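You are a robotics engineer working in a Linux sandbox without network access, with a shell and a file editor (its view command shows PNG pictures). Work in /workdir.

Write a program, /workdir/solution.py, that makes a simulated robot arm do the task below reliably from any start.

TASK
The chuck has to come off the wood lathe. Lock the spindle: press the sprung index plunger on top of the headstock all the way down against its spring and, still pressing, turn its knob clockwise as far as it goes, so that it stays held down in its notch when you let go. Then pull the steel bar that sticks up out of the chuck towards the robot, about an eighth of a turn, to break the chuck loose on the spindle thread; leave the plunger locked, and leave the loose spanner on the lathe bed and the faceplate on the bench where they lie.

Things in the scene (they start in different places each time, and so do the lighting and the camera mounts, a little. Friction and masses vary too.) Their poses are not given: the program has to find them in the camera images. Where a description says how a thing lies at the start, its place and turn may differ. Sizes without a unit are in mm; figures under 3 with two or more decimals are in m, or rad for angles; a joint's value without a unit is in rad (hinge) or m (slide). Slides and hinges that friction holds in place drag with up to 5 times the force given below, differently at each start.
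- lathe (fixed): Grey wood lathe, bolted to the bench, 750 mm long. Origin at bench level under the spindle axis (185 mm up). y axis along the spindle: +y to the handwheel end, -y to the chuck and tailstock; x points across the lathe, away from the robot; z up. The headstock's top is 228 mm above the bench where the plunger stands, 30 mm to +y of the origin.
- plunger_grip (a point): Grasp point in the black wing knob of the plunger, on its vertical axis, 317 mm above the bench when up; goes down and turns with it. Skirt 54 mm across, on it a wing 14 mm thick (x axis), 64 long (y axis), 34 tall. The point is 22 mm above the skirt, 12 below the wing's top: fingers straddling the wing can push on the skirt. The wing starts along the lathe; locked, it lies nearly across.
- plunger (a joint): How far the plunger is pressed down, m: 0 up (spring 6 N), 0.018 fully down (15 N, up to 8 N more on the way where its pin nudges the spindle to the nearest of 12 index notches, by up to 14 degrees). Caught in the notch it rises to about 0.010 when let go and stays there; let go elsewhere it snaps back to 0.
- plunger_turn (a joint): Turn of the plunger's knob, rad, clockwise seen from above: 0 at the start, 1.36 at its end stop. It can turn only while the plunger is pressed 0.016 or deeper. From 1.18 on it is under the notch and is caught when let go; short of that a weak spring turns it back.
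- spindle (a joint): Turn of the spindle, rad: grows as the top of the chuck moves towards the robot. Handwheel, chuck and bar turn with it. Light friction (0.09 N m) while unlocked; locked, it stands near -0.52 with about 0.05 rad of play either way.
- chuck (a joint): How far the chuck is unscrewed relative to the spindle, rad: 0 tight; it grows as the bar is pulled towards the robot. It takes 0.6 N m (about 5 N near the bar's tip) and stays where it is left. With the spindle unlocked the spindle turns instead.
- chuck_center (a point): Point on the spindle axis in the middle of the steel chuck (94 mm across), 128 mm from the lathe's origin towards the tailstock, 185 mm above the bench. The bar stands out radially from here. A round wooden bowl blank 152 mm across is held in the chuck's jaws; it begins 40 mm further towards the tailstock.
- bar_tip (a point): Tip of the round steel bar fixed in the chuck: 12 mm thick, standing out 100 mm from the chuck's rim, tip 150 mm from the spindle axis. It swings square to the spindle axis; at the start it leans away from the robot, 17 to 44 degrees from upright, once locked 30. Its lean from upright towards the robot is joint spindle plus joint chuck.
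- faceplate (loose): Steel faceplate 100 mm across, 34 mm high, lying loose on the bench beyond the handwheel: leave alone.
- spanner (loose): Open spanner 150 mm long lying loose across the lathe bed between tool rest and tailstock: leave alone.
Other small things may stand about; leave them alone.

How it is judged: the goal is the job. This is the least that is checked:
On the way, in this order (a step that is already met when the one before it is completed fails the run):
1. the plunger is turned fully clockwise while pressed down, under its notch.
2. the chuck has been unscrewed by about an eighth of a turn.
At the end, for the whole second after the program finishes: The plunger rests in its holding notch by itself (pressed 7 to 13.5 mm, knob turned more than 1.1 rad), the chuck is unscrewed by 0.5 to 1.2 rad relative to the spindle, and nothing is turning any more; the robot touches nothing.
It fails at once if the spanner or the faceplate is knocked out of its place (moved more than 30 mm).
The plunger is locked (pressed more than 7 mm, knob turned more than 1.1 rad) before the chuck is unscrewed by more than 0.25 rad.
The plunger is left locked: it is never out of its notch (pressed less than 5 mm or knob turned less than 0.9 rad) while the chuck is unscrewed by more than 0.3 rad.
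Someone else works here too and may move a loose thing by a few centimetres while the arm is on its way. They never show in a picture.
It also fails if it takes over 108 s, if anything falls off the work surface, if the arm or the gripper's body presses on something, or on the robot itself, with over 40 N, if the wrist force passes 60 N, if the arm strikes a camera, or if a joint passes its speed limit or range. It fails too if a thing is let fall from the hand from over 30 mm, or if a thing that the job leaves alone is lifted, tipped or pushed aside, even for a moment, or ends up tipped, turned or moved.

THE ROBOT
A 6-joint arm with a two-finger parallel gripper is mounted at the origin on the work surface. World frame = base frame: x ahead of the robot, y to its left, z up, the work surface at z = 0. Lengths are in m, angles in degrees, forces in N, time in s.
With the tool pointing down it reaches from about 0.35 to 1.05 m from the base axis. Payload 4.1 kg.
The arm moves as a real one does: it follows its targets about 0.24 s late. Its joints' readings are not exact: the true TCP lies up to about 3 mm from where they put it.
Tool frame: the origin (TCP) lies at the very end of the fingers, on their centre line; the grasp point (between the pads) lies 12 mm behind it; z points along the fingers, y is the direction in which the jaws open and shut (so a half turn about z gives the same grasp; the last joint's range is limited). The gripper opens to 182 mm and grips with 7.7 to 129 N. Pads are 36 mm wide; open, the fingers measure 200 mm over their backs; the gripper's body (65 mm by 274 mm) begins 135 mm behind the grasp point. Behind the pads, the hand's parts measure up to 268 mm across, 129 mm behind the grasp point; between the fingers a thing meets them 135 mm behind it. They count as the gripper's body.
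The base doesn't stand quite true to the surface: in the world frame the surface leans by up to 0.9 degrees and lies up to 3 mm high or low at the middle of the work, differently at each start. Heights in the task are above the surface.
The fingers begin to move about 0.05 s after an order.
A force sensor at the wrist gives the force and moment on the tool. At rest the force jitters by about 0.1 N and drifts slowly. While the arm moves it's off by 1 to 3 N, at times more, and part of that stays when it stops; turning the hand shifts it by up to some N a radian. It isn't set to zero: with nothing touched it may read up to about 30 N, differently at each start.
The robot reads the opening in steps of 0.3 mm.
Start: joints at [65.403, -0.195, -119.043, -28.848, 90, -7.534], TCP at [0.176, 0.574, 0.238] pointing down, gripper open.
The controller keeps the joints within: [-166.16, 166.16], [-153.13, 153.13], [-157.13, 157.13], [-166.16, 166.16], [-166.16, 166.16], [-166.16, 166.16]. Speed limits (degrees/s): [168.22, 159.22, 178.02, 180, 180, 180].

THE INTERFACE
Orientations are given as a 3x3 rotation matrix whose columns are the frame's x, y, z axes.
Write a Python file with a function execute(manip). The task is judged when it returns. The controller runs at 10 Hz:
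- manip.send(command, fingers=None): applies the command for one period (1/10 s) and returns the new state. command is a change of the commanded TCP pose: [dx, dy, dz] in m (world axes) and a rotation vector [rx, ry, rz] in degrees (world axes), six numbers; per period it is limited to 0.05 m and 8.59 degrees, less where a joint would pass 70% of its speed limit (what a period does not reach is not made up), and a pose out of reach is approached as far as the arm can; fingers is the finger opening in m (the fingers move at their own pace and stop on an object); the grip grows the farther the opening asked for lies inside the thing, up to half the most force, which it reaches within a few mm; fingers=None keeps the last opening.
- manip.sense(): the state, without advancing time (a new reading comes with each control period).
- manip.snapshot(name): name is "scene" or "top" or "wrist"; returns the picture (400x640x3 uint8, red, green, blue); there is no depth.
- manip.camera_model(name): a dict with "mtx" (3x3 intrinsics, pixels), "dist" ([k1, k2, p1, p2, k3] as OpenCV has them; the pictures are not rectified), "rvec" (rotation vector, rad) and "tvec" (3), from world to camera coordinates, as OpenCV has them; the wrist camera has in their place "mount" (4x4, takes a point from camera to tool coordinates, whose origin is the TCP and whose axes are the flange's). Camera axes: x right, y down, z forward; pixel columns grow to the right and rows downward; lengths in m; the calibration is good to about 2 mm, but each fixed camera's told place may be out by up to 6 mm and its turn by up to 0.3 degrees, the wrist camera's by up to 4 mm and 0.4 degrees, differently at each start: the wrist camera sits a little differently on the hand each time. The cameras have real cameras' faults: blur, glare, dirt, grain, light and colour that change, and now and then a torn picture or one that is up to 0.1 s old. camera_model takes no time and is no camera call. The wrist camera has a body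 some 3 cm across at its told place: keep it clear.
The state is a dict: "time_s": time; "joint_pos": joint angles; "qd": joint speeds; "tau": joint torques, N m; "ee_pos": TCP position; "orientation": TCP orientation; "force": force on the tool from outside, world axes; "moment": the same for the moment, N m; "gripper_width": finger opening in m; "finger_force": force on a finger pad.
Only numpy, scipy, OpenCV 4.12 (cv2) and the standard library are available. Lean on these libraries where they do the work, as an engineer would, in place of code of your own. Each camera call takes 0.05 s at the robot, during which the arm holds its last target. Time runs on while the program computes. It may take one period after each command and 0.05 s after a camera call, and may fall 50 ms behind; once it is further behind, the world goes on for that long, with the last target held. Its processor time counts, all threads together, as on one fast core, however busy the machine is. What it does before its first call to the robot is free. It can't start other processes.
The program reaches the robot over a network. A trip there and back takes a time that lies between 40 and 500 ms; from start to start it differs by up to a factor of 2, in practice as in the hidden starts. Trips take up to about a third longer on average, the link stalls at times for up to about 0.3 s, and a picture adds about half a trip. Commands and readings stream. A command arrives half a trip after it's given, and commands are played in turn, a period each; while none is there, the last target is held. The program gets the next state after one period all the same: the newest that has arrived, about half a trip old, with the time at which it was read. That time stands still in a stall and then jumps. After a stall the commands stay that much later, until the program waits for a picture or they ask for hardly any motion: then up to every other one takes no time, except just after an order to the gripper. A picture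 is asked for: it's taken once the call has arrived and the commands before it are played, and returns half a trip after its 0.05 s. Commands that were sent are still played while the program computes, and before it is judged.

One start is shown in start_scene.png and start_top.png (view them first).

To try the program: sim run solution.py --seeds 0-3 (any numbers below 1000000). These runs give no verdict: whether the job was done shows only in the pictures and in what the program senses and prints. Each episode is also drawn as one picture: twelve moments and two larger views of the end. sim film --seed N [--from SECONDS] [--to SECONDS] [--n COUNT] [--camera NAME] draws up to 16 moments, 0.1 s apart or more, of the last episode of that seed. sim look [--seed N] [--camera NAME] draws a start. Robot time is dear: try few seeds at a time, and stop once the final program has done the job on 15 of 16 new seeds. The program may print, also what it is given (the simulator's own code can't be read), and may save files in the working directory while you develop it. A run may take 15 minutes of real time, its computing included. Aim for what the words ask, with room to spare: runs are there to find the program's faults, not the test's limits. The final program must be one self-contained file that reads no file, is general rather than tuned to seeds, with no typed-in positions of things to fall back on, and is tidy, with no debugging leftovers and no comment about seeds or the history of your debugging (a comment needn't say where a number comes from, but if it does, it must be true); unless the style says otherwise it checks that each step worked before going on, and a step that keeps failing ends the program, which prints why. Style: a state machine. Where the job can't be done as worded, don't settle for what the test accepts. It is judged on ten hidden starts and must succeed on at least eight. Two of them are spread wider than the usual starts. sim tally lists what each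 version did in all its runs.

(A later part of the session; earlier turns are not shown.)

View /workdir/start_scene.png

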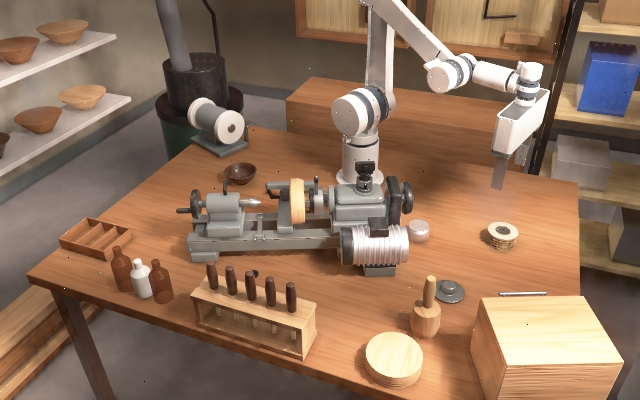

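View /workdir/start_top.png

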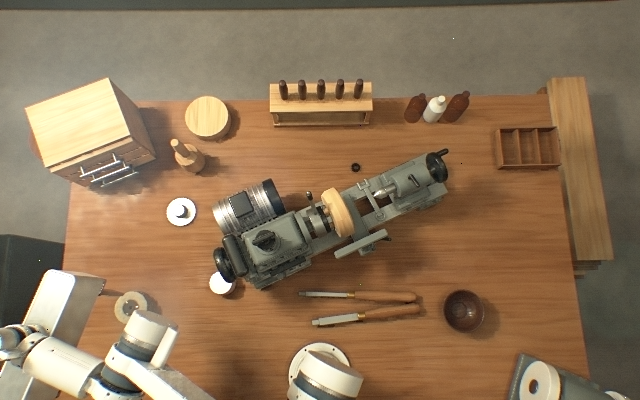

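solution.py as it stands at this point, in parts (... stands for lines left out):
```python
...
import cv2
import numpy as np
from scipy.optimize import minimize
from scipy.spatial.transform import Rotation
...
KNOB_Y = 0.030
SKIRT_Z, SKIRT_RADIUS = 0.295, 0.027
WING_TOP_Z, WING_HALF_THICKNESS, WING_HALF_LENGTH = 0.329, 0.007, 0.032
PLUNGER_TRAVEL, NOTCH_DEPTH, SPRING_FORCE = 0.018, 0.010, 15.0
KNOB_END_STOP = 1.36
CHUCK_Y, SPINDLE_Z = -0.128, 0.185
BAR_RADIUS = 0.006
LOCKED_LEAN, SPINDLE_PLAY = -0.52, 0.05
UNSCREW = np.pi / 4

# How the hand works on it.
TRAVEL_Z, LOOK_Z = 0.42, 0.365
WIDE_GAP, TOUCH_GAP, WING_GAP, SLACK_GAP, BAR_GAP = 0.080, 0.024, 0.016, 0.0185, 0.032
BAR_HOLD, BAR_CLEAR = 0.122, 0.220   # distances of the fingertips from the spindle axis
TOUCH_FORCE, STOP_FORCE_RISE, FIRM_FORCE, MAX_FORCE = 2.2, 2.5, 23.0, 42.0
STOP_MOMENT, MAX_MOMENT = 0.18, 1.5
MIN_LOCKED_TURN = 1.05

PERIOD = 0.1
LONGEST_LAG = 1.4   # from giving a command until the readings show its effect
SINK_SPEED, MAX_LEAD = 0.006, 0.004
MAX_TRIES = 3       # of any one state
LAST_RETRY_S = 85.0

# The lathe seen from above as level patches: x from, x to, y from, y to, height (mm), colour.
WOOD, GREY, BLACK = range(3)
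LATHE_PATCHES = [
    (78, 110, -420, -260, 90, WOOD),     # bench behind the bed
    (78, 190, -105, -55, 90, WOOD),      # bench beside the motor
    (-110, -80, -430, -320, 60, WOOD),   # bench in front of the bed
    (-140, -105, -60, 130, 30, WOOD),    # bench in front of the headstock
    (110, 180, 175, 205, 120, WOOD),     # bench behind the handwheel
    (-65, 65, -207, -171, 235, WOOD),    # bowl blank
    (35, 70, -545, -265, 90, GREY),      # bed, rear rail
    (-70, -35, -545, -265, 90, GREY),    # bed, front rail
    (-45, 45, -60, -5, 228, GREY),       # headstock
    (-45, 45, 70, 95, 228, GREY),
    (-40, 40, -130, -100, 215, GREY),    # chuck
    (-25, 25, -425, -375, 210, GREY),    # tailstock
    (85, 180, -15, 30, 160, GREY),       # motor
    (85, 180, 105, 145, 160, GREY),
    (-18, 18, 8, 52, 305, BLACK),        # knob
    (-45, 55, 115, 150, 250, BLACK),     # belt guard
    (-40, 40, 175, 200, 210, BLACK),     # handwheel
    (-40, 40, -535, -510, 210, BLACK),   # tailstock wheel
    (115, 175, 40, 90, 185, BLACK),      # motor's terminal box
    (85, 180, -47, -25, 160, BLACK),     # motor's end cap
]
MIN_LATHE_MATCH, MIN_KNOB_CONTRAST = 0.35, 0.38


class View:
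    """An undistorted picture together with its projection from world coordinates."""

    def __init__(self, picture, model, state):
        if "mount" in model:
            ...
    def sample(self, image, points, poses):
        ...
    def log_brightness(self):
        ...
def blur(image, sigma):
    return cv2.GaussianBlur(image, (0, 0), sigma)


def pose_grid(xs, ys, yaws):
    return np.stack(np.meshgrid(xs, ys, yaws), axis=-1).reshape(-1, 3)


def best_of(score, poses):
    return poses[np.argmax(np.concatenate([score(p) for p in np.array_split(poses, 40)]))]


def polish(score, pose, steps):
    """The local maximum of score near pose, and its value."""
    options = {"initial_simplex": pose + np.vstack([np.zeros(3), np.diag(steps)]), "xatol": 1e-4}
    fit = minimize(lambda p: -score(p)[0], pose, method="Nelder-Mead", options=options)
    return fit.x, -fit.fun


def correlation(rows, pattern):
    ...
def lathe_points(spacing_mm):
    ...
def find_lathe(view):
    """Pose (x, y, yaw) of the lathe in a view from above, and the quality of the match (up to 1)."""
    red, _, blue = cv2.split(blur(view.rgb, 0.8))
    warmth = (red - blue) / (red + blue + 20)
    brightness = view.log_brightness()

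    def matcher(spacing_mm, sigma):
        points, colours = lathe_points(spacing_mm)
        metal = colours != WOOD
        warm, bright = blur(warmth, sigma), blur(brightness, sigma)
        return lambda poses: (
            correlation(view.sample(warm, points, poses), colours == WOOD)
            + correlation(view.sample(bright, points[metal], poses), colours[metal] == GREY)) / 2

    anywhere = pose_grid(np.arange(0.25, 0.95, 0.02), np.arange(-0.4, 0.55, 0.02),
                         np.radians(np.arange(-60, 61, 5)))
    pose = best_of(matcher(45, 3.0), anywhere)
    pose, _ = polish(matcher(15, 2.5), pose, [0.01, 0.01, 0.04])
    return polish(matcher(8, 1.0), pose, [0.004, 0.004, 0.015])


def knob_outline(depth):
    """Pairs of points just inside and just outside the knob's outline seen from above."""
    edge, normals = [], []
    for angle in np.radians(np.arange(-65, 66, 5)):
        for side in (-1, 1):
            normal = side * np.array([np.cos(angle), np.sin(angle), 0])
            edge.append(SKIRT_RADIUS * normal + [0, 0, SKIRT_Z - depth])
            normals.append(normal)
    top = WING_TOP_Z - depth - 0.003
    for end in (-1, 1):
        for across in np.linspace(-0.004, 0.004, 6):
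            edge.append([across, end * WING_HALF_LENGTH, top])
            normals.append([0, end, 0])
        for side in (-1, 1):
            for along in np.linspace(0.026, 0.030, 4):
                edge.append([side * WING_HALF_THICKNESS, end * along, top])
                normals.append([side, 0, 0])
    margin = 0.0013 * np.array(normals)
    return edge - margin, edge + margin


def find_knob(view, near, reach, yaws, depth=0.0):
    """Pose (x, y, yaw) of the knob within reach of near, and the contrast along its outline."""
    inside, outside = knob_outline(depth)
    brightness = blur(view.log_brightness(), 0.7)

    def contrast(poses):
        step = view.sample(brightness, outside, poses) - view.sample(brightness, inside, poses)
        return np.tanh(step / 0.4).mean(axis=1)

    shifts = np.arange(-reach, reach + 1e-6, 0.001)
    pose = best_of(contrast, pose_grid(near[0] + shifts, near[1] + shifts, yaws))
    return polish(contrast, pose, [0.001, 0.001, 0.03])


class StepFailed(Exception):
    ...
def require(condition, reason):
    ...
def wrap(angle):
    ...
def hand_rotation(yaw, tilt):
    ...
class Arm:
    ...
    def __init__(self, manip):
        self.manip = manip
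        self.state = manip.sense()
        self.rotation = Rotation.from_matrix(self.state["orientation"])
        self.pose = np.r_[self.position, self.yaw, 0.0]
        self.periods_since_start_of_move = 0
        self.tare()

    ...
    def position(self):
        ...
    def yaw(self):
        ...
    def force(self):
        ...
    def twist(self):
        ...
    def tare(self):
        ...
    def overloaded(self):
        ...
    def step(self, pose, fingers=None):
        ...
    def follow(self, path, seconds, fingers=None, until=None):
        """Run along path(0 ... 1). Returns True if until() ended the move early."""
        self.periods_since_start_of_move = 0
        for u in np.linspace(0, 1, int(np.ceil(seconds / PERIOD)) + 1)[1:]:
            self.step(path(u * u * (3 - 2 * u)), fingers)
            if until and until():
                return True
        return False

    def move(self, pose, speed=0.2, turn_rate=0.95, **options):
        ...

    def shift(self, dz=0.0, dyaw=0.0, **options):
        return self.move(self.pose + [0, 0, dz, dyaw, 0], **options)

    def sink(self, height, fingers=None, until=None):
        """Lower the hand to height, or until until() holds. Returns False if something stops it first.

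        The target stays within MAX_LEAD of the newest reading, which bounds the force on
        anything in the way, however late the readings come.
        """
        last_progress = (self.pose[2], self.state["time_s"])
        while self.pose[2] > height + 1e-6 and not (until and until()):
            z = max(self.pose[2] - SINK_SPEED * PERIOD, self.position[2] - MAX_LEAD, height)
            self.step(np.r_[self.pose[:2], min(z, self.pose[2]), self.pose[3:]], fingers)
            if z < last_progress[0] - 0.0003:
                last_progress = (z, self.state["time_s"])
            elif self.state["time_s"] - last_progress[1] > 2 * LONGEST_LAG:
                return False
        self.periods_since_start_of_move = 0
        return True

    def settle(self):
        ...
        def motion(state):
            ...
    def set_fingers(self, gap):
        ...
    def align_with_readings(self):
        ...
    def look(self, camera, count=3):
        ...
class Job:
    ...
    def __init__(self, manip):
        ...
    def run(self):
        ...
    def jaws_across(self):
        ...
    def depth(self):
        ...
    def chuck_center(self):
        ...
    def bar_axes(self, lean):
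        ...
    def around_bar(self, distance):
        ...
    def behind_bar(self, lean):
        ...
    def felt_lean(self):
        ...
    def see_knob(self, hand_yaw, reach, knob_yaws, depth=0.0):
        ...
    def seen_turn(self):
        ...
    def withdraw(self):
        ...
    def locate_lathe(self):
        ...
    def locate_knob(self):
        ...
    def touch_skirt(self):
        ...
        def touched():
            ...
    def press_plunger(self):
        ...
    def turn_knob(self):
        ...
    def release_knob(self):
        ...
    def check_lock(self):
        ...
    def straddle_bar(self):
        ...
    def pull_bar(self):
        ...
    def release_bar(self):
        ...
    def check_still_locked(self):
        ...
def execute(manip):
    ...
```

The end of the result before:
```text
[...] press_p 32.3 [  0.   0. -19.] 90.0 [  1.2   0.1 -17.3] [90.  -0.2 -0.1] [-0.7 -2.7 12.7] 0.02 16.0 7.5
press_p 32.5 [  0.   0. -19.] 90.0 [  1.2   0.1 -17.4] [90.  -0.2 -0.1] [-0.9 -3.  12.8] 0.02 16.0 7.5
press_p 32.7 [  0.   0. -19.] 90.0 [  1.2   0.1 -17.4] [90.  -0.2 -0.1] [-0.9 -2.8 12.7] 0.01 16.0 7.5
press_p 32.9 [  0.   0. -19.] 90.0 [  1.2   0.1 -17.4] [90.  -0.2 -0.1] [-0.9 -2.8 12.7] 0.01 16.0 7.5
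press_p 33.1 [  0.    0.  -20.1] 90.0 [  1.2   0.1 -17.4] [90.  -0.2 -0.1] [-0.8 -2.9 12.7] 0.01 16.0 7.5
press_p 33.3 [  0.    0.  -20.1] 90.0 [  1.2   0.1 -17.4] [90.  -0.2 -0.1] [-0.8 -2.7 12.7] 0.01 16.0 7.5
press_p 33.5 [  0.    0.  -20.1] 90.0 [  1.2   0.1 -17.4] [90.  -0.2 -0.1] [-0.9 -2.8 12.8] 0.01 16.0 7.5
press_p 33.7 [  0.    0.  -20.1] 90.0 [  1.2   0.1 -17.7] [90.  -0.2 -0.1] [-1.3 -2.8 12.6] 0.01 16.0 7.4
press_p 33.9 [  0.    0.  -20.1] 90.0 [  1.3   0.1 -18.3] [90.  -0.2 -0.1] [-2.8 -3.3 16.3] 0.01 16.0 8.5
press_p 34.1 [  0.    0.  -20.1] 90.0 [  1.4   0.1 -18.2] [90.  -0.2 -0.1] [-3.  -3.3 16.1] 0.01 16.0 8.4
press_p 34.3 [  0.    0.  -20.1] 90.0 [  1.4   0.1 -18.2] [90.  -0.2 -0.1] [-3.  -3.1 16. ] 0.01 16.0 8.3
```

```bash
cd /workdir; cat > t6.py <<'E'
import pickle,glob,sys
from solution import *
from multiprocessing import Pool
cv2.setNumThreads(1)
def norm(im,s,floor):
    d=im-blur(im,s)
    return d if floor is None else d/np.sqrt(blur(d*d,s)+floor**2)
def cands(view,s,fw,fb):
    red,_,blue=cv2.split(blur(view.rgb,.8)); warmth=(red-blue)/(red+blue+20); brightness=blur(view.log_brightness(),.8)
    if s: warmth,brightness=norm(warmth,s,fw),norm(brightness,s,fb)
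    def matcher(sp,sigma):
        points,colours=lathe_points(sp); metal=colours!=WOOD; warm,bright=blur(warmth,sigma),blur(brightness,sigma)
        return lambda poses:(correlation(view.sample(warm,points,poses),colours==WOOD)+correlation(view.sample(bright,points[metal],poses),colours[metal]==GREY))/2
    G=pose_grid(np.arange(.25,.95,.02),np.arange(-.4,.55,.02),np.radians(np.arange(-60,61,5)))
    c=matcher(30,3.); sc=np.concatenate([c(p) for p in np.array_split(G,40)]); m,f=matcher(15,2.5),matcher(8,1.); out=[]
    for i in range(5):
        p=G[sc.argmax()]; sc[np.hypot(*(G[:,:2]-p[:2]).T)<.06]=-1
        out.append(polish(f,polish(m,p,[.01,.01,.04])[0],[.004,.004,.015]))
    return out
def job(a):
    f,cfg=a; rng=np.random.default_rng(sum(map(ord,f)))
    log,V,k,psi,sz=pickle.load(open(f,'rb'))
    v=View.__new__(View); base=V[0][1].astype('f4'); v.projection=V[0][2]; Y,X=np.mgrid[:400,:640]; R=[]
    for t in range(7):
        g=np.exp(-((X-rng.uniform(230,470))**2+(Y-rng.uniform(160,260))**2)/2/rng.uniform(30,80)**2)[...,None]
        v.rgb=base if t==0 else (np.clip(base*1.15+150*g,0,255) if t%2 else base*(1-.8*g)+.8*g*np.array([150,130,140])).astype('f4')
        C=cands(v,*cfg); e=[np.hypot(p[0]-.03*np.sin(p[2])-k[0],p[1]+.03*np.cos(p[2])-k[1]) for p,q in C]
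        R.append((max([q for (p,q),d in zip(C,e) if d<.03]+[0]),max([q for (p,q),d in zip(C,e) if d>=.03]+[0]),min(e),np.argmin(e)))
    return R
F=sorted(glob.glob('data/r_*.pkl'))
with Pool(4) as P:
  for cfg in [(0,0,0),(20,None,None),(12,None,None),(20,.04,.1),(12,.04,.1),(12,.02,.05),(8,.03,.08)]:
    R=np.array(P.map(job,[(f,cfg) for f in F])); m=R[...,0]-R[...,1]
    print(cfg,'real: true min %.2f false max %.2f margin %.2f err %.3f'%(R[:,0,0].min(),R[:,0,1].max(),m[:,0].min(),R[:,0,2].max()),'| synth: fails',(m<=0).sum(),'margins',np.sort(m.ravel())[:5].round(2),'true',np.sort(R[...,0].ravel())[:3].round(2),'false max %.2f'%R[...,1].max())
E
python3 t6.py
```

```text
(0, 0, 0) real: true min 0.60 false max 0.47 margin 0.13 err 0.017 | synth: fails 8 margins [-0.55 -0.51 -0.5  -0.5  -0.49] true [0. 0. 0.] false max 0.58
(20, None, None) real: true min 0.65 false max 0.42 margin 0.23 err 0.017 | synth: fails 1 margins [-0.07  0.06  0.06  0.16  0.2 ] true [0.42 0.53 0.54] false max 0.48
(12, None, None) real: true min 0.59 false max 0.37 margin 0.22 err 0.014 | synth: fails 1 margins [-0.08  0.03  0.06  0.17  0.17] true [0.35 0.45 0.49] false max 0.43
(20, 0.04, 0.1) real: true min 0.67 false max 0.47 margin 0.20 err 0.015 | synth: fails 1 margins [-0.06  0.03  0.04  0.14  0.18] true [0.43 0.54 0.55] false max 0.52
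(12, 0.04, 0.1) real: true min 0.61 false max 0.43 margin 0.23 err 0.014 | synth: fails 1 margins [-0.06  0.04  0.06  0.16  0.18] true [0.36 0.46 0.5 ] false max 0.44
(12, 0.02, 0.05) real: true min 0.62 false max 0.43 margin 0.23 err 0.014 | synth: fails 1 margins [-0.03  0.06  0.08  0.15  0.19] true [0.37 0.47 0.5 ] false max 0.45
(8, 0.03, 0.08) real: true min 0.55 false max 0.36 margin 0.20 err 0.012 | synth: fails 1 margins [-0.07  0.02  0.06  0.12  0.14] true [0.3  0.38 0.43] false max 0.37
```

```bash
cd /workdir; python3 - <<'E'
s=open('solution.py').read()
def rep(a,b):
    global s
    assert s.count(a)==1,(a,s.count(a)); s=s.replace(a,b)
def between(a,b,new):
    global s
    i=s.index(a);j=s.index(b,i); s=s[:i]+new+s[j:]
between("def best_of(","def polish",'''def best_of(score, poses, count=1, apart=0.06):
    """The count best poses that lie some way apart."""
    scores = np.concatenate([score(chunk) for chunk in np.array_split(poses, 40)])
    best = []
    for _ in range(count):
        best.append(poses[np.argmax(scores)])
        scores[np.linalg.norm(poses[:, :2] - best[-1][:2], axis=1) < apart] = -np.inf
    return best


''')
between("    warmth = (red","    def matcher",'''    # Only local differences count, so that glare and shade matter little.
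    warmth, brightness = (image - blur(image, 20) for image in (
        (red - blue) / (red + blue + 20), blur(view.log_brightness(), 0.8)))

''')
between("    pose = best_of(matcher(45","def knob_outline",'''    coarse, medium, fine = matcher(30, 3.0), matcher(15, 2.5), matcher(8, 1.0)
    candidates = [polish(medium, pose, [0.01, 0.01, 0.04])[0] for pose in best_of(coarse, anywhere, 5)]
    return max((polish(fine, pose, [0.004, 0.004, 0.015]) for pose in candidates), key=lambda fit: fit[1])


''')
rep("pose = best_of(contrast, pose_grid(near[0] + shifts, near[1] + shifts, yaws))","pose = best_of(contrast, pose_grid(near[0] + shifts, near[1] + shifts, yaws))[0]")
rep("0.35, 0.38\n","0.40, 0.38\n")
between("        The target stays within MAX_LEAD","        self.periods_since_start_of_move = 0\n        return True",'''        The target stays close to the newest reading, which bounds the force on anything in the
        way, however late the readings come. If the hand stalls, it leans a little harder.
        """
        lead, mark, stalled_periods = SINK_LEAD, self.pose[2], 0
        while self.pose[2] > height + 1e-6 and not (until and until()):
            z = max(self.pose[2] - SINK_SPEED * PERIOD, self.position[2] - lead, height)
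            self.step(np.r_[self.pose[:2], min(z, self.pose[2]), self.pose[3:]], fingers)
            stalled_periods += 1
            if z < mark - 0.0003:
                mark, stalled_periods = z, 0
            elif stalled_periods * PERIOD > LONGEST_LAG:
                if self.overloaded() or lead > 2 * SINK_LEAD:
                    return False
                lead, stalled_periods = lead + 0.0006, 0
''')
rep("SINK_SPEED, MAX_LEAD = 0.006, 0.004\n","")
rep("MIN_LOCKED_TURN = 1.05\n","MIN_LOCKED_TURN = 1.05\nSINK_SPEED, SINK_LEAD = 0.006, 0.004\n")
open('solution.py','w').write(s)
E
cat > fault.py <<'E'
exec(open('/workdir/dbg.py').read())
_tk=Job.turn_knob; N=[0]
def turn_knob(s):
    N[0]+=1
    if N[0]==1:
        s.arm.shift(dyaw=-0.8,turn_rate=.45); s.arm.settle(); return s.release_knob
    return _tk(s)
Job.turn_knob=turn_knob
E
sim run fault.py --seeds 20; cat solution.py
```

```text
seed 20: ran (93.77 s, 0.46 s of it while the program computed)
  peaks (forces smoothed over 0.04 s; joint_speed as a share of its limit): {'wrist_N': 25.33, 'joint_speed': 0.47}
  printed:
       lathe [507.7  64.7] -12.4 0.82
       knob [517.1 108.2] -12.7 0.8
       knob [516.5 106.2] -12.6 0.76
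    touch_skirt t=22.6 skirt=295.8 depth=0.1 F=[-0.8 -0.8  4.1] maxF=4.3 tw=-0.04 maxtw=0.01 turn=0.000 ff=1.8
    press_plunger t=31.0 skirt=295.8 depth=18.4 F=[-4.1 -2.8 18.5] maxF=19.3 tw=0.01 maxtw=0.02 turn=-0.000 ff=9.3
    release_knob t=38.0 skirt=295.8 depth=-29.4 F=[-0.2  0.3  0.8] maxF=25.8 tw=0.09 maxtw=0.21 turn=0.800 ff=0.0
       knob [516.5 106.1] -12.6 0.76
    The knob is seen turned by only -0.00 rad: pressing it again.
    touch_skirt t=48.4 skirt=295.8 depth=0.1 F=[-0.6  0.3  3.8] maxF=3.9 tw=-0.00 maxtw=0.02 turn=-0.000 ff=1.9
    press_plunger t=56.5 skirt=295.8 depth=18.4 F=[-4.7 -1.4 18.9] maxF=19.8 tw=0.03 maxtw=0.05 turn=-0.000 ff=9.7
    turn_knob t=62.6 skirt=295.8 depth=18.3 F=[-6.4 -4.  17.4] maxF=23.8 tw=0.79 maxtw=0.79 turn=1.429 ff=15.9
    release_knob t=66.4 skirt=295.8 depth=-36.5 F=[0.7 0.1 0.1] maxF=24.5 tw=0.14 maxtw=0.80 turn=1.429 ff=0.0
       knob [516.5 106. ] -81.7 0.79
    straddle_bar t=78.3 skirt=295.8 depth=4.1 F=[-0.  -0.3 -0. ] maxF=3.0 tw=-0.00 maxtw=0.04 turn=0.000 ff=0.0
    The chuck is unscrewed by about 0.75 rad.
    pull_bar t=85.4 skirt=295.8 depth=-11.5 F=[ 8.3 -1.7 -3.6] maxF=11.5 tw=-0.01 maxtw=0.22 turn=0.000 ff=3.8
       knob [516.5 106. ] -81.6 0.79
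    check_still_locked t=91.7 skirt=295.8 depth=-69.3 F=[-0.5 -0.3 -0.3] maxF=2.6 tw=-0.02 maxtw=-0.00 turn=-0.000 ff=0.0
    Done: the spindle is locked and the chuck is loose.
    data/r_517_107.pkl
seed 20 drawn, picture: /workdir/pics/film_16_20.png
1 run
"""Lock a wood lathe's spindle with its index plunger, then break the chuck loose with its bar.

The top camera finds the lathe and the wrist camera the plunger's knob; touch gives the height.
The steps are the states of a state machine (class Job). Units: m, rad, N, s.
"""
import cv2
import numpy as np
from scipy.optimize import minimize
from scipy.spatial.transform import Rotation

# The lathe, in its own frame.
KNOB_Y = 0.030
SKIRT_Z, SKIRT_RADIUS = 0.295, 0.027
WING_TOP_Z, WING_HALF_THICKNESS, WING_HALF_LENGTH = 0.329, 0.007, 0.032
PLUNGER_TRAVEL, NOTCH_DEPTH, SPRING_FORCE = 0.018, 0.010, 15.0
KNOB_END_STOP = 1.36
CHUCK_Y, SPINDLE_Z = -0.128, 0.185
BAR_RADIUS = 0.006
LOCKED_LEAN, SPINDLE_PLAY = -0.52, 0.05
UNSCREW = np.pi / 4

# How the hand works on it.
TRAVEL_Z, LOOK_Z = 0.42, 0.365
WIDE_GAP, TOUCH_GAP, WING_GAP, SLACK_GAP, BAR_GAP = 0.080, 0.024, 0.016, 0.0185, 0.032
BAR_HOLD, BAR_CLEAR = 0.122, 0.220   # distances of the fingertips from the spindle axis
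TOUCH_FORCE, STOP_FORCE_RISE, FIRM_FORCE, MAX_FORCE = 2.2, 2.5, 23.0, 42.0
STOP_MOMENT, MAX_MOMENT = 0.18, 1.5
MIN_LOCKED_TURN = 1.05
SINK_SPEED, SINK_LEAD = 0.006, 0.004

PERIOD = 0.1
LONGEST_LAG = 1.4   # from giving a command until the readings show its effect
MAX_TRIES = 3       # of any one state
LAST_RETRY_S = 85.0

# The lathe seen from above as level patches: x from, x to, y from, y to, height (mm), colour.
WOOD, GREY, BLACK = range(3)
LATHE_PATCHES = [
    (78, 110, -420, -260, 90, WOOD),     # bench behind the bed
    (78, 190, -105, -55, 90, WOOD),      # bench beside the motor
    (-110, -80, -430, -320, 60, WOOD),   # bench in front of the bed
    (-140, -105, -60, 130, 30, WOOD),    # bench in front of the headstock
    (110, 180, 175, 205, 120, WOOD),     # bench behind the handwheel
    (-65, 65, -207, -171, 235, WOOD),    # bowl blank
    (35, 70, -545, -265, 90, GREY),      # bed, rear rail
    (-70, -35, -545, -265, 90, GREY),    # bed, front rail
    (-45, 45, -60, -5, 228, GREY),       # headstock
    (-45, 45, 70, 95, 228, GREY),
    (-40, 40, -130, -100, 215, GREY),    # chuck
    (-25, 25, -425, -375, 210, GREY),    # tailstock
    (85, 180, -15, 30, 160, GREY),       # motor
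    (85, 180, 105, 145, 160, GREY),
    (-18, 18, 8, 52, 305, BLACK),        # knob
    (-45, 55, 115, 150, 250, BLACK),     # belt guard
    (-40, 40, 175, 200, 210, BLACK),     # handwheel
    (-40, 40, -535, -510, 210, BLACK),   # tailstock wheel
    (115, 175, 40, 90, 185, BLACK),      # motor's terminal box
    (85, 180, -47, -25, 160, BLACK),     # motor's end cap
]
MIN_LATHE_MATCH, MIN_KNOB_CONTRAST = 0.40, 0.38


class View:
    """An undistorted picture together with its projection from world coordinates."""

    def __init__(self, picture, model, state):
        if "mount" in model:
            tool = np.eye(4)
            tool[:3, :3], tool[:3, 3] = state["orientation"], state["ee_pos"]
            extrinsic = np.linalg.inv(tool @ model["mount"])[:3]
        else:
            extrinsic = np.c_[Rotation.from_rotvec(model["rvec"]).as_matrix(), model["tvec"]]
        self.projection = (model["mtx"] @ extrinsic).astype(np.float32)
        self.rgb = cv2.undistort(picture, model["mtx"], model["dist"]).astype(np.float32)

    def sample(self, image, points, poses):
        """Values of image under an object's points; one row for each pose (x, y, yaw)."""
        x, y, yaw = np.atleast_2d(poses).astype(np.float32).T[:, :, None]
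        px, py, pz = points.astype(np.float32).T
        wx = x + np.cos(yaw) * px - np.sin(yaw) * py
        wy = y + np.sin(yaw) * px + np.cos(yaw) * py
        u, v, w = (a * wx + b * wy + (c * pz + d) for a, b, c, d in self.projection)
        return cv2.remap(image, u / w, v / w, cv2.INTER_LINEAR, borderMode=cv2.BORDER_REPLICATE)

    def log_brightness(self):
        return np.log(self.rgb.mean(axis=2) + 20)


def blur(image, sigma):
    return cv2.GaussianBlur(image, (0, 0), sigma)


def pose_grid(xs, ys, yaws):
    return np.stack(np.meshgrid(xs, ys, yaws), axis=-1).reshape(-1, 3)


def best_of(score, poses, count=1, apart=0.06):
    """The count best poses that lie some way apart."""
    scores = np.concatenate([score(chunk) for chunk in np.array_split(poses, 40)])
    best = []
    for _ in range(count):
        best.append(poses[np.argmax(scores)])
        scores[np.linalg.norm(poses[:, :2] - best[-1][:2], axis=1) < apart] = -np.inf
    return best


def polish(score, pose, steps):
    """The local maximum of score near pose, and its value."""
    options = {"initial_simplex": pose + np.vstack([np.zeros(3), np.diag(steps)]), "xatol": 1e-4}
    fit = minimize(lambda p: -score(p)[0], pose, method="Nelder-Mead", options=options)
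    return fit.x, -fit.fun


def correlation(rows, pattern):
    rows = rows - rows.mean(axis=1, keepdims=True)
    pattern = (pattern - pattern.mean()).astype(np.float32)
    return (rows * pattern).sum(axis=1) / (np.linalg.norm(rows, axis=1) * np.linalg.norm(pattern) + 1e-6)


def lathe_points(spacing_mm):
    """Points spread over LATHE_PATCHES, in m, and their colours."""
    rows = np.array([(x, y, z, colour) for x0, x1, y0, y1, z, colour in LATHE_PATCHES
                     for x in np.linspace(x0, x1, 2 + (x1 - x0) // spacing_mm)
                     for y in np.linspace(y0, y1, 2 + (y1 - y0) // spacing_mm)])
    return rows[:, :3] / 1000, rows[:, 3]


def find_lathe(view):
    """Pose (x, y, yaw) of the lathe in a view from above, and the quality of the match (up to 1)."""
    red, _, blue = cv2.split(blur(view.rgb, 0.8))
    # Only local differences count, so that glare and shade matter little.
    warmth, brightness = (image - blur(image, 20) for image in (
        (red - blue) / (red + blue + 20), blur(view.log_brightness(), 0.8)))

    def matcher(spacing_mm, sigma):
        points, colours = lathe_points(spacing_mm)
        metal = colours != WOOD
        warm, bright = blur(warmth, sigma), blur(brightness, sigma)
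        return lambda poses: (
            correlation(view.sample(warm, points, poses), colours == WOOD)
            + correlation(view.sample(bright, points[metal], poses), colours[metal] == GREY)) / 2

    anywhere = pose_grid(np.arange(0.25, 0.95, 0.02), np.arange(-0.4, 0.55, 0.02),
                         np.radians(np.arange(-60, 61, 5)))
    coarse, medium, fine = matcher(30, 3.0), matcher(15, 2.5), matcher(8, 1.0)
    candidates = [polish(medium, pose, [0.01, 0.01, 0.04])[0] for pose in best_of(coarse, anywhere, 5)]
    return max((polish(fine, pose, [0.004, 0.004, 0.015]) for pose in candidates), key=lambda fit: fit[1])


def knob_outline(depth):
    """Pairs of points just inside and just outside the knob's outline seen from above."""
    edge, normals = [], []
    for angle in np.radians(np.arange(-65, 66, 5)):
        for side in (-1, 1):
            normal = side * np.array([np.cos(angle), np.sin(angle), 0])
            edge.append(SKIRT_RADIUS * normal + [0, 0, SKIRT_Z - depth])
            normals.append(normal)
    top = WING_TOP_Z - depth - 0.003
    for end in (-1, 1):
        for across in np.linspace(-0.004, 0.004, 6):
            edge.append([across, end * WING_HALF_LENGTH, top])
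            normals.append([0, end, 0])
        for side in (-1, 1):
            for along in np.linspace(0.026, 0.030, 4):
                edge.append([side * WING_HALF_THICKNESS, end * along, top])
                normals.append([side, 0, 0])
    margin = 0.0013 * np.array(normals)
    return edge - margin, edge + margin


def find_knob(view, near, reach, yaws, depth=0.0):
    """Pose (x, y, yaw) of the knob within reach of near, and the contrast along its outline."""
    inside, outside = knob_outline(depth)
    brightness = blur(view.log_brightness(), 0.7)

    def contrast(poses):
        step = view.sample(brightness, outside, poses) - view.sample(brightness, inside, poses)
        return np.tanh(step / 0.4).mean(axis=1)

    shifts = np.arange(-reach, reach + 1e-6, 0.001)
    pose = best_of(contrast, pose_grid(near[0] + shifts, near[1] + shifts, yaws))[0]
    return polish(contrast, pose, [0.001, 0.001, 0.03])


class StepFailed(Exception):
    """A step did not have the effect that it should have had."""


def require(condition, reason):
    if not condition:
        raise StepFailed(reason)


def wrap(angle):
    return (angle + np.pi) % (2 * np.pi) - np.pi


def hand_rotation(yaw, tilt):
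    """Fingers down, the tool's x axis at heading yaw, the hand tilted about that axis."""
    return Rotation.from_euler("ZX", [yaw, np.pi - tilt])


class Arm:
    """Moves the hand through poses (x, y, z, yaw, tilt) and keeps the newest readings."""

    def __init__(self, manip):
        self.manip = manip
        self.state = manip.sense()
        self.rotation = Rotation.from_matrix(self.state["orientation"])
        self.pose = np.r_[self.position, self.yaw, 0.0]
        self.periods_since_start_of_move = 0
        self.tare()

    @property
    def position(self):
        return np.asarray(self.state["ee_pos"])

    @property
    def yaw(self):
        return np.arctan2(self.state["orientation"][1][0], self.state["orientation"][0][0])

    @property
    def force(self):
        return self.state["force"] - self.force_bias

    @property
    def twist(self):
        """Moment on the hand about the vertical."""
        return self.state["moment"][2] - self.twist_bias

    def tare(self):
        self.force_bias, self.twist_bias = np.array(self.state["force"]), self.state["moment"][2]

    def overloaded(self):
        return np.linalg.norm(self.force) > MAX_FORCE

    def step(self, pose, fingers=None):
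        rotation = hand_rotation(*pose[3:])
        turn = (rotation * self.rotation.inv()).as_rotvec(degrees=True)
        self.state = self.manip.send(np.r_[pose[:3] - self.pose[:3], turn], fingers)
        self.pose, self.rotation = np.array(pose), rotation
        self.periods_since_start_of_move += 1

    def follow(self, path, seconds, fingers=None, until=None):
        """Run along path(0 ... 1). Returns True if until() ended the move early."""
        self.periods_since_start_of_move = 0
        for u in np.linspace(0, 1, int(np.ceil(seconds / PERIOD)) + 1)[1:]:
            self.step(path(u * u * (3 - 2 * u)), fingers)
            if until and until():
                return True
        return False

    def move(self, pose, speed=0.2, turn_rate=0.95, **options):
        start, change = self.pose, pose - self.pose
        seconds = max(np.linalg.norm(change[:3]) / speed, np.linalg.norm(change[3:]) / turn_rate, PERIOD)
        return self.follow(lambda u: start + u * change, seconds, **options)

    def shift(self, dz=0.0, dyaw=0.0, **options):
        return self.move(self.pose + [0, 0, dz, dyaw, 0], **options)

    def sink(self, height, fingers=None, until=None):
        """Lower the hand to height, or until until() holds. Returns False if something stops it first.

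        The target stays close to the newest reading, which bounds the force on anything in the
        way, however late the readings come. If the hand stalls, it leans a little harder.
        """
        lead, mark, stalled_periods = SINK_LEAD, self.pose[2], 0
        while self.pose[2] > height + 1e-6 and not (until and until()):
            z = max(self.pose[2] - SINK_SPEED * PERIOD, self.position[2] - lead, height)
            self.step(np.r_[self.pose[:2], min(z, self.pose[2]), self.pose[3:]], fingers)
            stalled_periods += 1
            if z < mark - 0.0003:
                mark, stalled_periods = z, 0
            elif stalled_periods * PERIOD > LONGEST_LAG:
                if self.overloaded() or lead > 2 * SINK_LEAD:
                    return False
                lead, stalled_periods = lead + 0.0006, 0
        self.periods_since_start_of_move = 0
        return True

    def settle(self):
        """Hold until the readings have caught up with the last move and stand still."""
        def motion(state):
            return np.r_[state["joint_pos"] / 0.04, state["gripper_width"] / 0.0005]

        since = self.state
        for _ in range(40):
            self.step(self.pose)
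            if np.abs(motion(self.state) - motion(since)).max() > 1:
                since = self.state
            if (self.periods_since_start_of_move * PERIOD >= LONGEST_LAG
                    and self.state["time_s"] - since["time_s"] > 0.25):
                return

    def set_fingers(self, gap):
        self.shift(fingers=gap)
        self.settle()

    def align_with_readings(self):
        """With the hand free and at rest, take the read position as the commanded one."""
        self.pose[:3] = self.position

    def look(self, camera, count=3):
        """The median of a few pictures, which drops a torn one and some of the grain."""
        picture = np.median([self.manip.snapshot(camera) for _ in range(count)], axis=0)
        self.state = self.manip.sense()
        return View(picture.astype(np.uint8), self.manip.camera_model(camera), self.state)


class Job:
    """The state machine. A state does one step, checks it and returns the next state."""

    def __init__(self, manip):
        self.arm = Arm(manip)
        self.camera_offset = np.asarray(manip.camera_model("wrist")["mount"])[:3, 3] * [1, 1, 0]
        self.parked = np.r_[self.arm.pose[:2], TRAVEL_Z, self.arm.pose[3:]]
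        self.knob = None          # x, y of the plunger's axis
        self.heading = None       # of the lathe's x axis
        self.skirt_z = SKIRT_Z    # with the plunger up
        self.unclear_views = 0

    def run(self):
        retry_from = {
            self.locate_lathe: self.locate_lathe,
            self.locate_knob: self.locate_lathe,
            self.touch_skirt: self.locate_knob,
            self.press_plunger: self.locate_knob,
            self.turn_knob: self.check_lock,
            self.release_knob: self.check_lock,
            self.check_lock: self.check_lock,
            self.straddle_bar: self.straddle_bar,
            self.pull_bar: None,
            self.release_bar: self.check_still_locked,
            self.check_still_locked: self.check_still_locked,
        }
        tries = dict.fromkeys(retry_from, 0)
        state, trouble = self.locate_lathe, "the plunger does not stay locked"
        while state:
            tries[state] += 1
            if tries[state] > MAX_TRIES:
                print(f"Giving up at {state.__name__} after {MAX_TRIES} tries: {trouble}")
                return
            try:
                state = state()
            except StepFailed as failure:
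                trouble = f"{state.__name__} failed: {failure}"
                print(trouble)
                self.withdraw()
                state = retry_from[state]
                if not state or self.arm.state["time_s"] > LAST_RETRY_S:
                    print("Giving up:", "no time for another try" if state else "this step cannot be repeated")
                    return
        print("Done: the spindle is locked and the chuck is loose.")

    # Poses and moves that several states share.

    @property
    def jaws_across(self):
        """The hand's yaw at which the jaws open across the lathe."""
        return self.heading + np.pi / 2

    @property
    def depth(self):
        """How far the fingertips are below the raised skirt."""
        return self.skirt_z - self.arm.position[2]

    @property
    def chuck_center(self):
        to_chuck = Rotation.from_euler("z", self.heading).apply([0, CHUCK_Y - KNOB_Y, SPINDLE_Z - SKIRT_Z])
        return np.r_[self.knob, self.skirt_z] + to_chuck

    def bar_axes(self, lean):
        """Unit vectors along a bar at this lean, and square to it away from the robot."""
        return Rotation.from_euler("ZY", [self.heading, -lean]).apply([[0, 0, 1], [1, 0, 0]])

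    def around_bar(self, distance):
        """The hand in line with the locked bar, the fingertips this far from the spindle axis."""
        along, _ = self.bar_axes(LOCKED_LEAN)
        return np.r_[self.chuck_center + distance * along, self.jaws_across, LOCKED_LEAN]

    def behind_bar(self, lean):
        """The far finger against the back of the bar; the hand leans with it until it is upright."""
        tilt = min(lean, 0.0)
        along, back = self.bar_axes(lean)
        fingertip = self.chuck_center + BAR_HOLD * along + BAR_RADIUS * back
        return np.r_[fingertip - BAR_GAP / 2 * self.bar_axes(tilt)[1], self.jaws_across, tilt]

    def felt_lean(self):
        """The lean of a bar that lies against the far finger, from the arm's readings."""
        jaw_axis = np.asarray(self.arm.state["orientation"])[:, 1]
        fingertip = self.arm.position + jaw_axis * self.arm.state["gripper_width"] / 2
        x, _, z = Rotation.from_euler("z", -self.heading).apply(fingertip - self.chuck_center)
        return np.arctan2(-x, z) + BAR_RADIUS / np.hypot(x, z)

    def see_knob(self, hand_yaw, reach, knob_yaws, depth=0.0):
        """The knob's pose in a view from above; after an unclear view, through another part of the lens."""
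        aside = [0, (0.0, 0.035, -0.035)[self.unclear_views % 3], 0]
        target = np.r_[self.knob, LOOK_Z] - hand_rotation(hand_yaw, 0).apply(self.camera_offset + aside)
        self.arm.move(np.r_[target, hand_yaw, 0], fingers=WIDE_GAP)
        self.arm.settle()
        view = self.arm.look("wrist")
        self.arm.align_with_readings()
        pose, contrast = find_knob(view, self.knob, reach, knob_yaws, depth)
        if contrast < MIN_KNOB_CONTRAST:
            self.unclear_views += 1
            raise StepFailed(f"no knob in the wrist picture (contrast {contrast:.2f})")
        return pose

    def seen_turn(self):
        """How far the knob is seen to be turned clockwise."""
        yaws = self.heading - np.radians(np.arange(-12, 97, 3))
        return self.heading - self.see_knob(self.jaws_across, 0.012, yaws, NOTCH_DEPTH)[2]

    def withdraw(self):
        """Draw the fingers back along their own length, then stand the hand upright above the lathe."""
        arm = self.arm
        if arm.pose[2] < LOOK_Z - 0.005:
            back = -hand_rotation(*arm.pose[3:]).apply([0, 0, 1])
            arm.move(arm.pose + np.r_[back * (LOOK_Z - arm.pose[2]) / back[2], 0, 0], speed=0.07, fingers=WIDE_GAP)
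        arm.move(np.r_[arm.pose[:4], 0])

    # The states.

    def locate_lathe(self):
        arm = self.arm
        arm.move(self.parked)
        (x, y, heading), match = find_lathe(arm.look("top"))
        require(match > MIN_LATHE_MATCH, f"no lathe in the top picture (match {match:.2f})")
        self.heading = heading
        self.knob = np.array([x - KNOB_Y * np.sin(heading), y + KNOB_Y * np.cos(heading)])
        arm.move(np.r_[self.knob, TRAVEL_Z, heading - np.pi / 3, 0], speed=0.25, fingers=WIDE_GAP)
        return self.locate_knob

    def locate_knob(self):
        """Two views half a turn apart: the errors of the camera's mount cancel in their mean."""
        yaws = self.heading + np.radians([-4, 0, 4])
        poses = []
        for yaw in (self.jaws_across - np.pi, self.jaws_across):
            poses.append(self.see_knob(yaw, 0.035, yaws))
            self.knob = poses[-1][:2]
        gap = poses[0] - poses[1]
        require(np.hypot(*gap[:2]) < 0.022 and abs(gap[2]) < 0.12, "the two views of the knob disagree")
        mean = np.mean(poses, axis=0)
        self.knob, self.heading = mean[:2], mean[2]
        return self.touch_skirt

    def touch_skirt(self):
        """Straddle the wing and creep down until the fingertips meet the skirt."""
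        arm = self.arm
        arm.move(np.r_[self.knob, LOOK_Z - 0.01, self.jaws_across, 0], speed=0.1, fingers=WIDE_GAP)
        arm.shift(dz=SKIRT_Z + 0.015 - arm.pose[2], speed=0.05)
        arm.set_fingers(TOUCH_GAP)
        require(arm.state["finger_force"] < 1.0, "the wing is not midway between the fingers")
        arm.tare()
        heights = [arm.position[2]]

        def touched():
            heights.append(arm.position[2])
            return arm.force[2] > TOUCH_FORCE

        arm.sink(SKIRT_Z - 0.018, until=touched)
        require(arm.force[2] > TOUCH_FORCE, "the fingers met no skirt")
        self.skirt_z = np.mean(heights[-2:])
        return self.press_plunger

    def press_plunger(self):
        """Down to the stop, then home in small steps until the force rises steeply."""
        arm = self.arm
        sunk = arm.sink(self.skirt_z - PLUNGER_TRAVEL - 0.001, fingers=WING_GAP)
        require(sunk, f"the plunger sticks {self.depth * 1000:.1f} mm down")
        before = SPRING_FORCE
        for _ in range(8):
            arm.settle()
            short, push = PLUNGER_TRAVEL - self.depth, arm.force[2]
            if (push > before + STOP_FORCE_RISE and short < 0.001) or (push > FIRM_FORCE and short < 0.0025):
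                return self.turn_knob
            before = push
            if arm.overloaded():
                break
            arm.shift(dz=-np.clip(short + 0.0005, 0.0006, 0.0015))
        raise StepFailed(f"the plunger is down {self.depth * 1000:.1f} mm with {arm.force[2]:.0f} N")

    def turn_knob(self):
        """Clockwise to the end stop. It shows as a rise of the moment, whose zero drifts as the hand turns."""
        arm = self.arm
        jammed = arm.shift(dyaw=-(KNOB_END_STOP - 0.04), turn_rate=0.45,
                           until=lambda: arm.overloaded() or arm.twist > MAX_MOMENT)
        require(not jammed, "the knob jammed on the way")
        arm.settle()
        free = arm.twist
        for step in (0.11, 0.035, 0.035, 0.035, 0.035):
            arm.shift(dyaw=-step, turn_rate=0.25)
            arm.settle()
            if arm.twist > free + STOP_MOMENT or arm.overloaded():
                break
        turn = wrap(self.jaws_across - arm.yaw)
        require(turn > KNOB_END_STOP, f"the knob stuck at {turn:.2f} rad")
        require(arm.twist > free + STOP_MOMENT, "the knob met no end stop")
        return self.release_knob

    def release_knob(self):
        """Let the plunger rise into its notch while the fingers still keep the wing turned."""
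        arm = self.arm
        arm.shift(dz=self.skirt_z - arm.pose[2], speed=0.012, fingers=SLACK_GAP)
        arm.settle()
        require(arm.force[2] < 4, "the plunger came up with the fingers")
        self.withdraw()
        return self.check_lock

    def check_lock(self):
        turn = self.seen_turn()
        if turn > MIN_LOCKED_TURN:
            return self.straddle_bar
        print(f"The knob is seen turned by only {turn:.2f} rad: pressing it again.")
        return self.touch_skirt

    def straddle_bar(self):
        """Slide the open fingers over the bar, and close them once to feel that it is there."""
        arm = self.arm
        arm.move(self.around_bar(BAR_CLEAR), turn_rate=0.4, fingers=WIDE_GAP)
        arm.move(self.around_bar(BAR_HOLD), speed=0.06)
        arm.settle()
        arm.tare()
        arm.set_fingers(2 * BAR_RADIUS - 0.003)
        width, grip = arm.state["gripper_width"], arm.state["finger_force"]
        require(grip > 3 and abs(width - 2 * BAR_RADIUS) < 0.004, f"no bar in the fingers ({width * 1000:.1f} mm)")
        arm.set_fingers(BAR_GAP)
        return self.pull_bar

    def pull_bar(self):
        """Draw the bar through the spindle's play and then an eighth of a turn."""
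        arm = self.arm
        start = LOCKED_LEAN + SPINDLE_PLAY
        arm.move(self.behind_bar(LOCKED_LEAN), speed=0.02)
        lean, sweep = LOCKED_LEAN, SPINDLE_PLAY + UNSCREW
        for _ in range(3):
            arm.follow(lambda u: self.behind_bar(lean + u * sweep), sweep / 0.15, until=arm.overloaded)
            arm.settle()
            unscrewed = self.felt_lean() - start
            if unscrewed > UNSCREW - 0.08 or arm.overloaded():
                break
            lean, sweep = lean + sweep, min(UNSCREW - unscrewed, 0.1)
        require(abs(unscrewed - UNSCREW) < 0.2, f"the chuck turned by {unscrewed:.2f} rad")
        require(arm.state["finger_force"] > 0.5, "the bar slipped off the finger")
        print(f"The chuck is unscrewed by about {unscrewed:.2f} rad.")
        return self.release_bar

    def release_bar(self):
        arm = self.arm
        arm.set_fingers(WIDE_GAP)
        require(arm.state["finger_force"] < 1.0, "a finger still touches the bar")
        self.withdraw()
        return self.check_still_locked

    def check_still_locked(self):
        turn = self.seen_turn()
        require(turn > MIN_LOCKED_TURN, f"the knob is seen turned by {turn:.2f} rad, not in its notch")
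        return None


def execute(manip):
    Job(manip).run()
```

```bash
cd /workdir; sim run solution.py --seeds 100-107
```

```text
seed 100: ran (63.43 s, 0.49 s of it while the program computed)
  peaks (forces smoothed over 0.04 s; joint_speed as a share of its limit): {'wrist_N': 22.04, 'joint_speed': 0.46}
  printed:
    The chuck is unscrewed by about 0.76 rad.
    Done: the spindle is locked and the chuck is loose.
seed 101: ran (66.12 s, 0.57 s of it while the program computed)
  peaks (forces smoothed over 0.04 s; joint_speed as a share of its limit): {'wrist_N': 25.98, 'joint_speed': 0.48}
  printed:
    The chuck is unscrewed by about 0.75 rad.
    Done: the spindle is locked and the chuck is loose.
seed 102: ran (66.91 s, 0.37 s of it while the program computed)
  peaks (forces smoothed over 0.04 s; joint_speed as a share of its limit): {'wrist_N': 33.56, 'joint_speed': 0.47}
  printed:
    The chuck is unscrewed by about 0.75 rad.
    Done: the spindle is locked and the chuck is loose.
seed 103: ran (67.59 s, 0.53 s of it while the program computed)
  peaks (forces smoothed over 0.04 s; joint_speed as a share of its limit): {'wrist_N': 31.8, 'joint_speed': 0.47}
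  printed:
    The chuck is unscrewed by about 0.76 rad.
    Done: the spindle is locked and the chuck is loose.
seed 104: ran (65.46 s, 0.38 s of it while the program computed)
  peaks (forces smoothed over 0.04 s; joint_speed as a share of its limit): {'wrist_N': 22.7, 'joint_speed': 0.47}
  printed:
    The chuck is unscrewed by about 0.75 rad.
    Done: the spindle is locked and the chuck is loose.
seed 105: ran (66.68 s, 0.49 s of it while the program computed)
  peaks (forces smoothed over 0.04 s; joint_speed as a share of its limit): {'wrist_N': 26.03, 'joint_speed': 0.46}
  printed:
    The chuck is unscrewed by about 0.75 rad.
    Done: the spindle is locked and the chuck is loose.
seed 106: ran (67.68 s, 0.46 s of it while the program computed)
  peaks (forces smoothed over 0.04 s; joint_speed as a share of its limit): {'wrist_N': 30.69, 'joint_speed': 0.47}
  printed:
    The chuck is unscrewed by about 0.78 rad.
    Done: the spindle is locked and the chuck is loose.
seed 107: ran (67.38 s, 0.48 s of it while the program computed)
  peaks (forces smoothed over 0.04 s; joint_speed as a share of its limit): {'wrist_N': 24.21, 'joint_speed': 0.47}
  printed:
    The chuck is unscrewed by about 0.77 rad.
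    Done: the spindle is locked and the chuck is loose.
seed 100 drawn, picture: /workdir/pics/film_24_100.png
seed 101 drawn, picture: /workdir/pics/film_24_101.png
seed 102 drawn, picture: /workdir/pics/film_24_102.png
seed 103 drawn, picture: /workdir/pics/film_24_103.png
seed 104 drawn, picture: /workdir/pics/film_24_104.png
seed 105 drawn, picture: /workdir/pics/film_24_105.png
seed 106 drawn, picture: /workdir/pics/film_24_106.png
seed 107 drawn, picture: /workdir/pics/film_24_107.png
8 run
```

```bash
cd /workdir; sim run solution.py --seeds 108-115 | grep -v drawn; sim tally; python3 -c "
import cv2,glob,numpy as np
T=[]
for s in range(100,116):
    im=cv2.imread(glob.glob(f'pics/film_*_{s}.png')[0])
    a=im[0:225,0:300][40:190,50:270]; b=im[450:675,900:1200][40:190,50:270]; w=im[690:970,190:400]
    t=np.hstack([np.vstack([a,b]),cv2.resize(w,(225,300))]); cv2.putText(t,str(s),(3,16),0,.6,(0,255,255),2); T.append(t)
cv2.imwrite('m.png',np.vstack([np.hstack(T[i:i+4]) for i in range(0,16,4)]))"
```

View /workdir/m.png

```text
seed 108: ran (72.29 s, 0.62 s of it while the program computed)
  peaks (forces smoothed over 0.04 s; joint_speed as a share of its limit): {'wrist_N': 30.93, 'joint_speed': 0.47}
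  printed:
    The chuck is unscrewed by about 0.75 rad.
    Done: the spindle is locked and the chuck is loose.
seed 109: ran (73.27 s, 0.9 s of it while the program computed)
  peaks (forces smoothed over 0.04 s; joint_speed as a share of its limit): {'wrist_N': 30.04, 'joint_speed': 0.46}
  printed:
    The chuck is unscrewed by about 0.75 rad.
    Done: the spindle is locked and the chuck is loose.
seed 110: ran (72.06 s, 0.43 s of it while the program computed)
  peaks (forces smoothed over 0.04 s; joint_speed as a share of its limit): {'wrist_N': 25.72, 'joint_speed': 0.48}
  printed:
    The chuck is unscrewed by about 0.75 rad.
    Done: the spindle is locked and the chuck is loose.
seed 111: ran (67.93 s, 0.89 s of it while the program computed)
  peaks (forces smoothed over 0.04 s; joint_speed as a share of its limit): {'wrist_N': 25.47, 'joint_speed': 0.46}
  printed:
    The chuck is unscrewed by about 0.75 rad.
    Done: the spindle is locked and the chuck is loose.
seed 112: ran (70.01 s, 0.82 s of it while the program computed)
  peaks (forces smoothed over 0.04 s; joint_speed as a share of its limit): {'wrist_N': 29.23, 'joint_speed': 0.47}
  printed:
    The chuck is unscrewed by about 0.76 rad.
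    Done: the spindle is locked and the chuck is loose.
seed 113: ran (69.78 s, 0.48 s of it while the program computed)
  peaks (forces smoothed over 0.04 s; joint_speed as a share of its limit): {'wrist_N': 28.82, 'joint_speed': 0.47}
  printed:
    The chuck is unscrewed by about 0.76 rad.
    Done: the spindle is locked and the chuck is loose.
seed 114: ran (65.71 s, 0.47 s of it while the program computed)
  peaks (forces smoothed over 0.04 s; joint_speed as a share of its limit): {'wrist_N': 23.78, 'joint_speed': 0.48}
  printed:
    The chuck is unscrewed by about 0.75 rad.
    Done: the spindle is locked and the chuck is loose.
seed 115: ran (69.28 s, 0.72 s of it while the program computed)
  peaks (forces smoothed over 0.04 s; joint_speed as a share of its limit): {'wrist_N': 26.91, 'joint_speed': 0.48}
  printed:
    The chuck is unscrewed by about 0.75 rad.
    Done: the spindle is locked and the chuck is loose.
8 run
version 1, probe0.py: 1 runs, on seeds 0; peak wrist force 0 N, highest fall 0 mm, largest shift of a thing to be left alone 0 mm
version 2, probe1.py: 1 runs, on seeds 0; peak wrist force 2 N, highest fall 0 mm, largest shift of a thing to be left alone 0 mm
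version 3, probe2.py: 1 runs, on seeds 1; peak wrist force 59 N, highest fall 0 mm, largest shift of a thing to be left alone 0 mm
version 4, dbg.py: 5 runs, on seeds 0-3,6; peak wrist force 42 N, highest fall 0 mm, largest shift of a thing to be left alone 0 mm
version 5, dbg.py: 7 runs, on seeds 10-15; peak wrist force 36 N, highest fall 0 mm, largest shift of a thing to be left alone 0 mm
version 6, fault.py: 1 runs, on seeds 20; peak wrist force 25 N, highest fall 0 mm, largest shift of a thing to be left alone 0 mm
version 7, solution.py as it stands: 16 runs, on seeds 100-115; peak wrist force 34 N, highest fall 0 mm, largest shift of a thing to be left alone 0 mm
```

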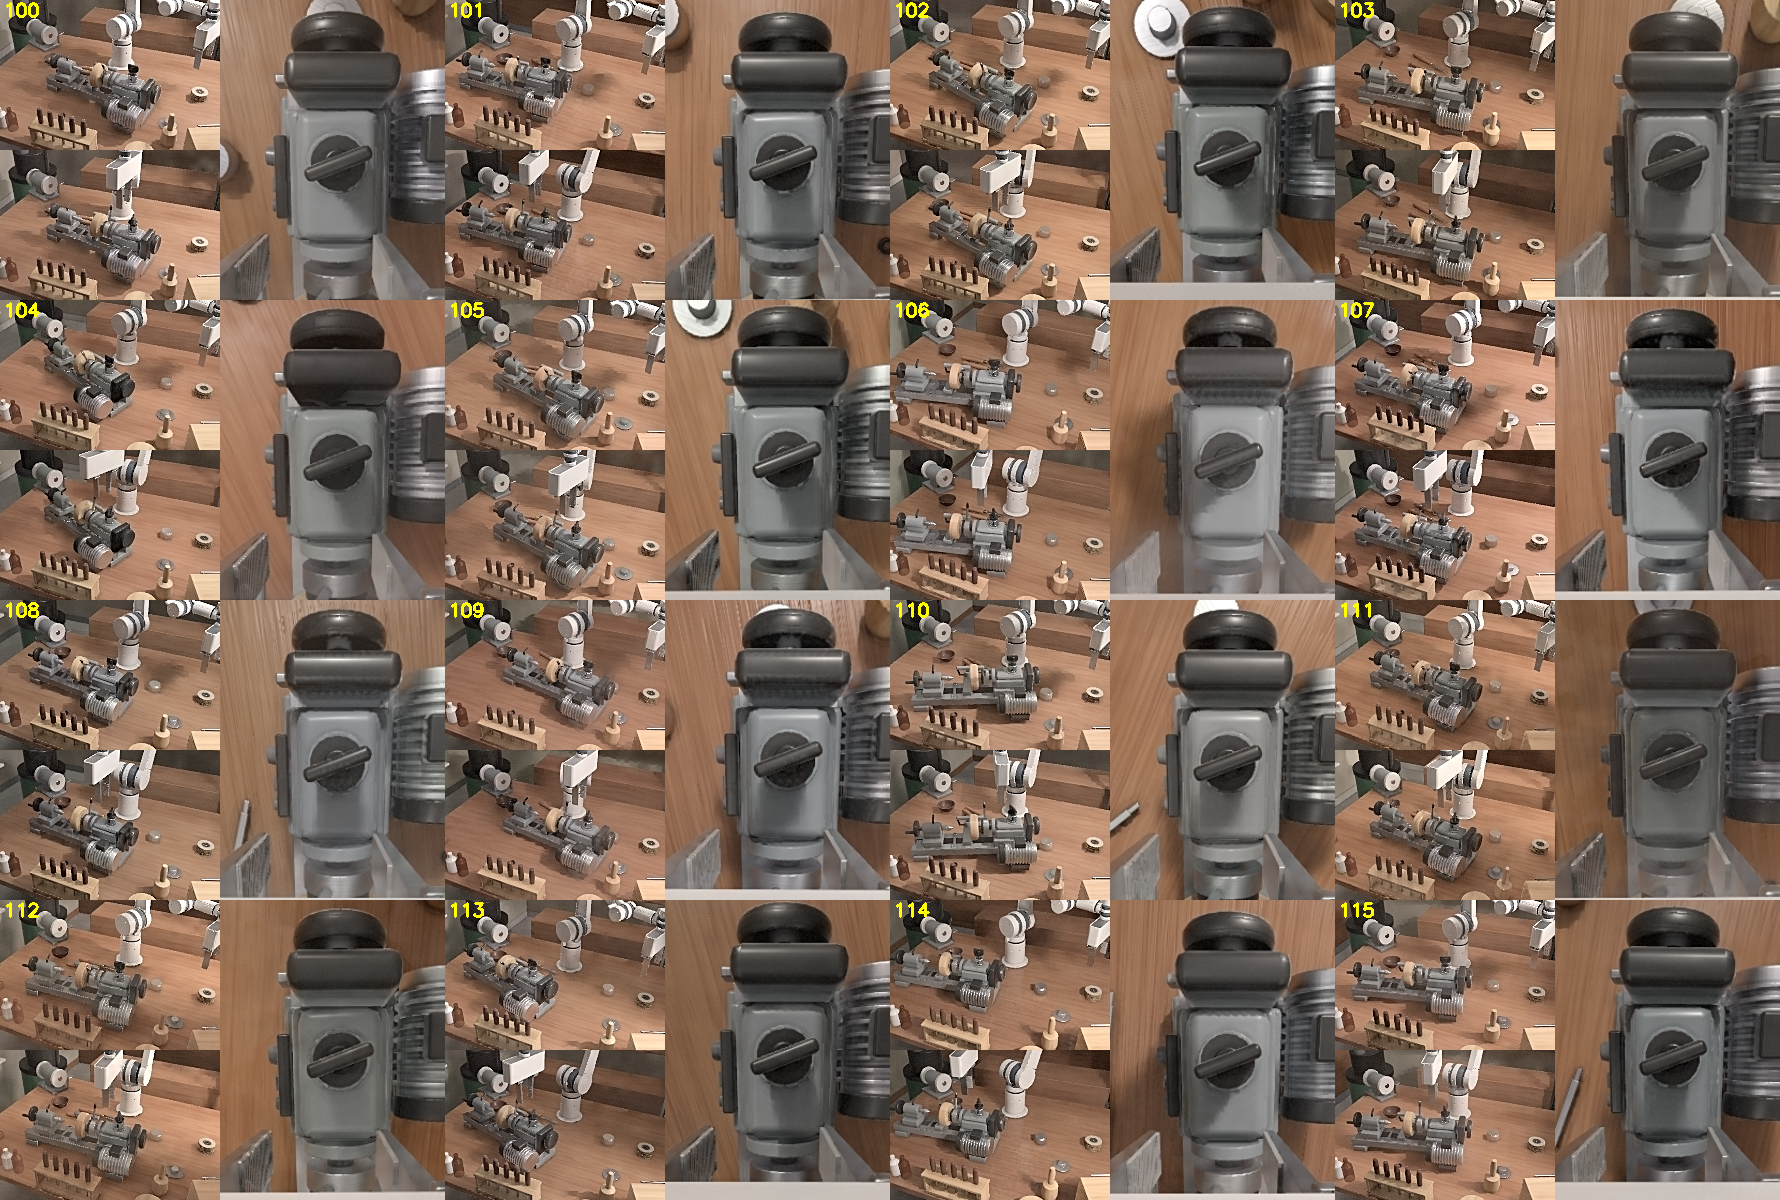

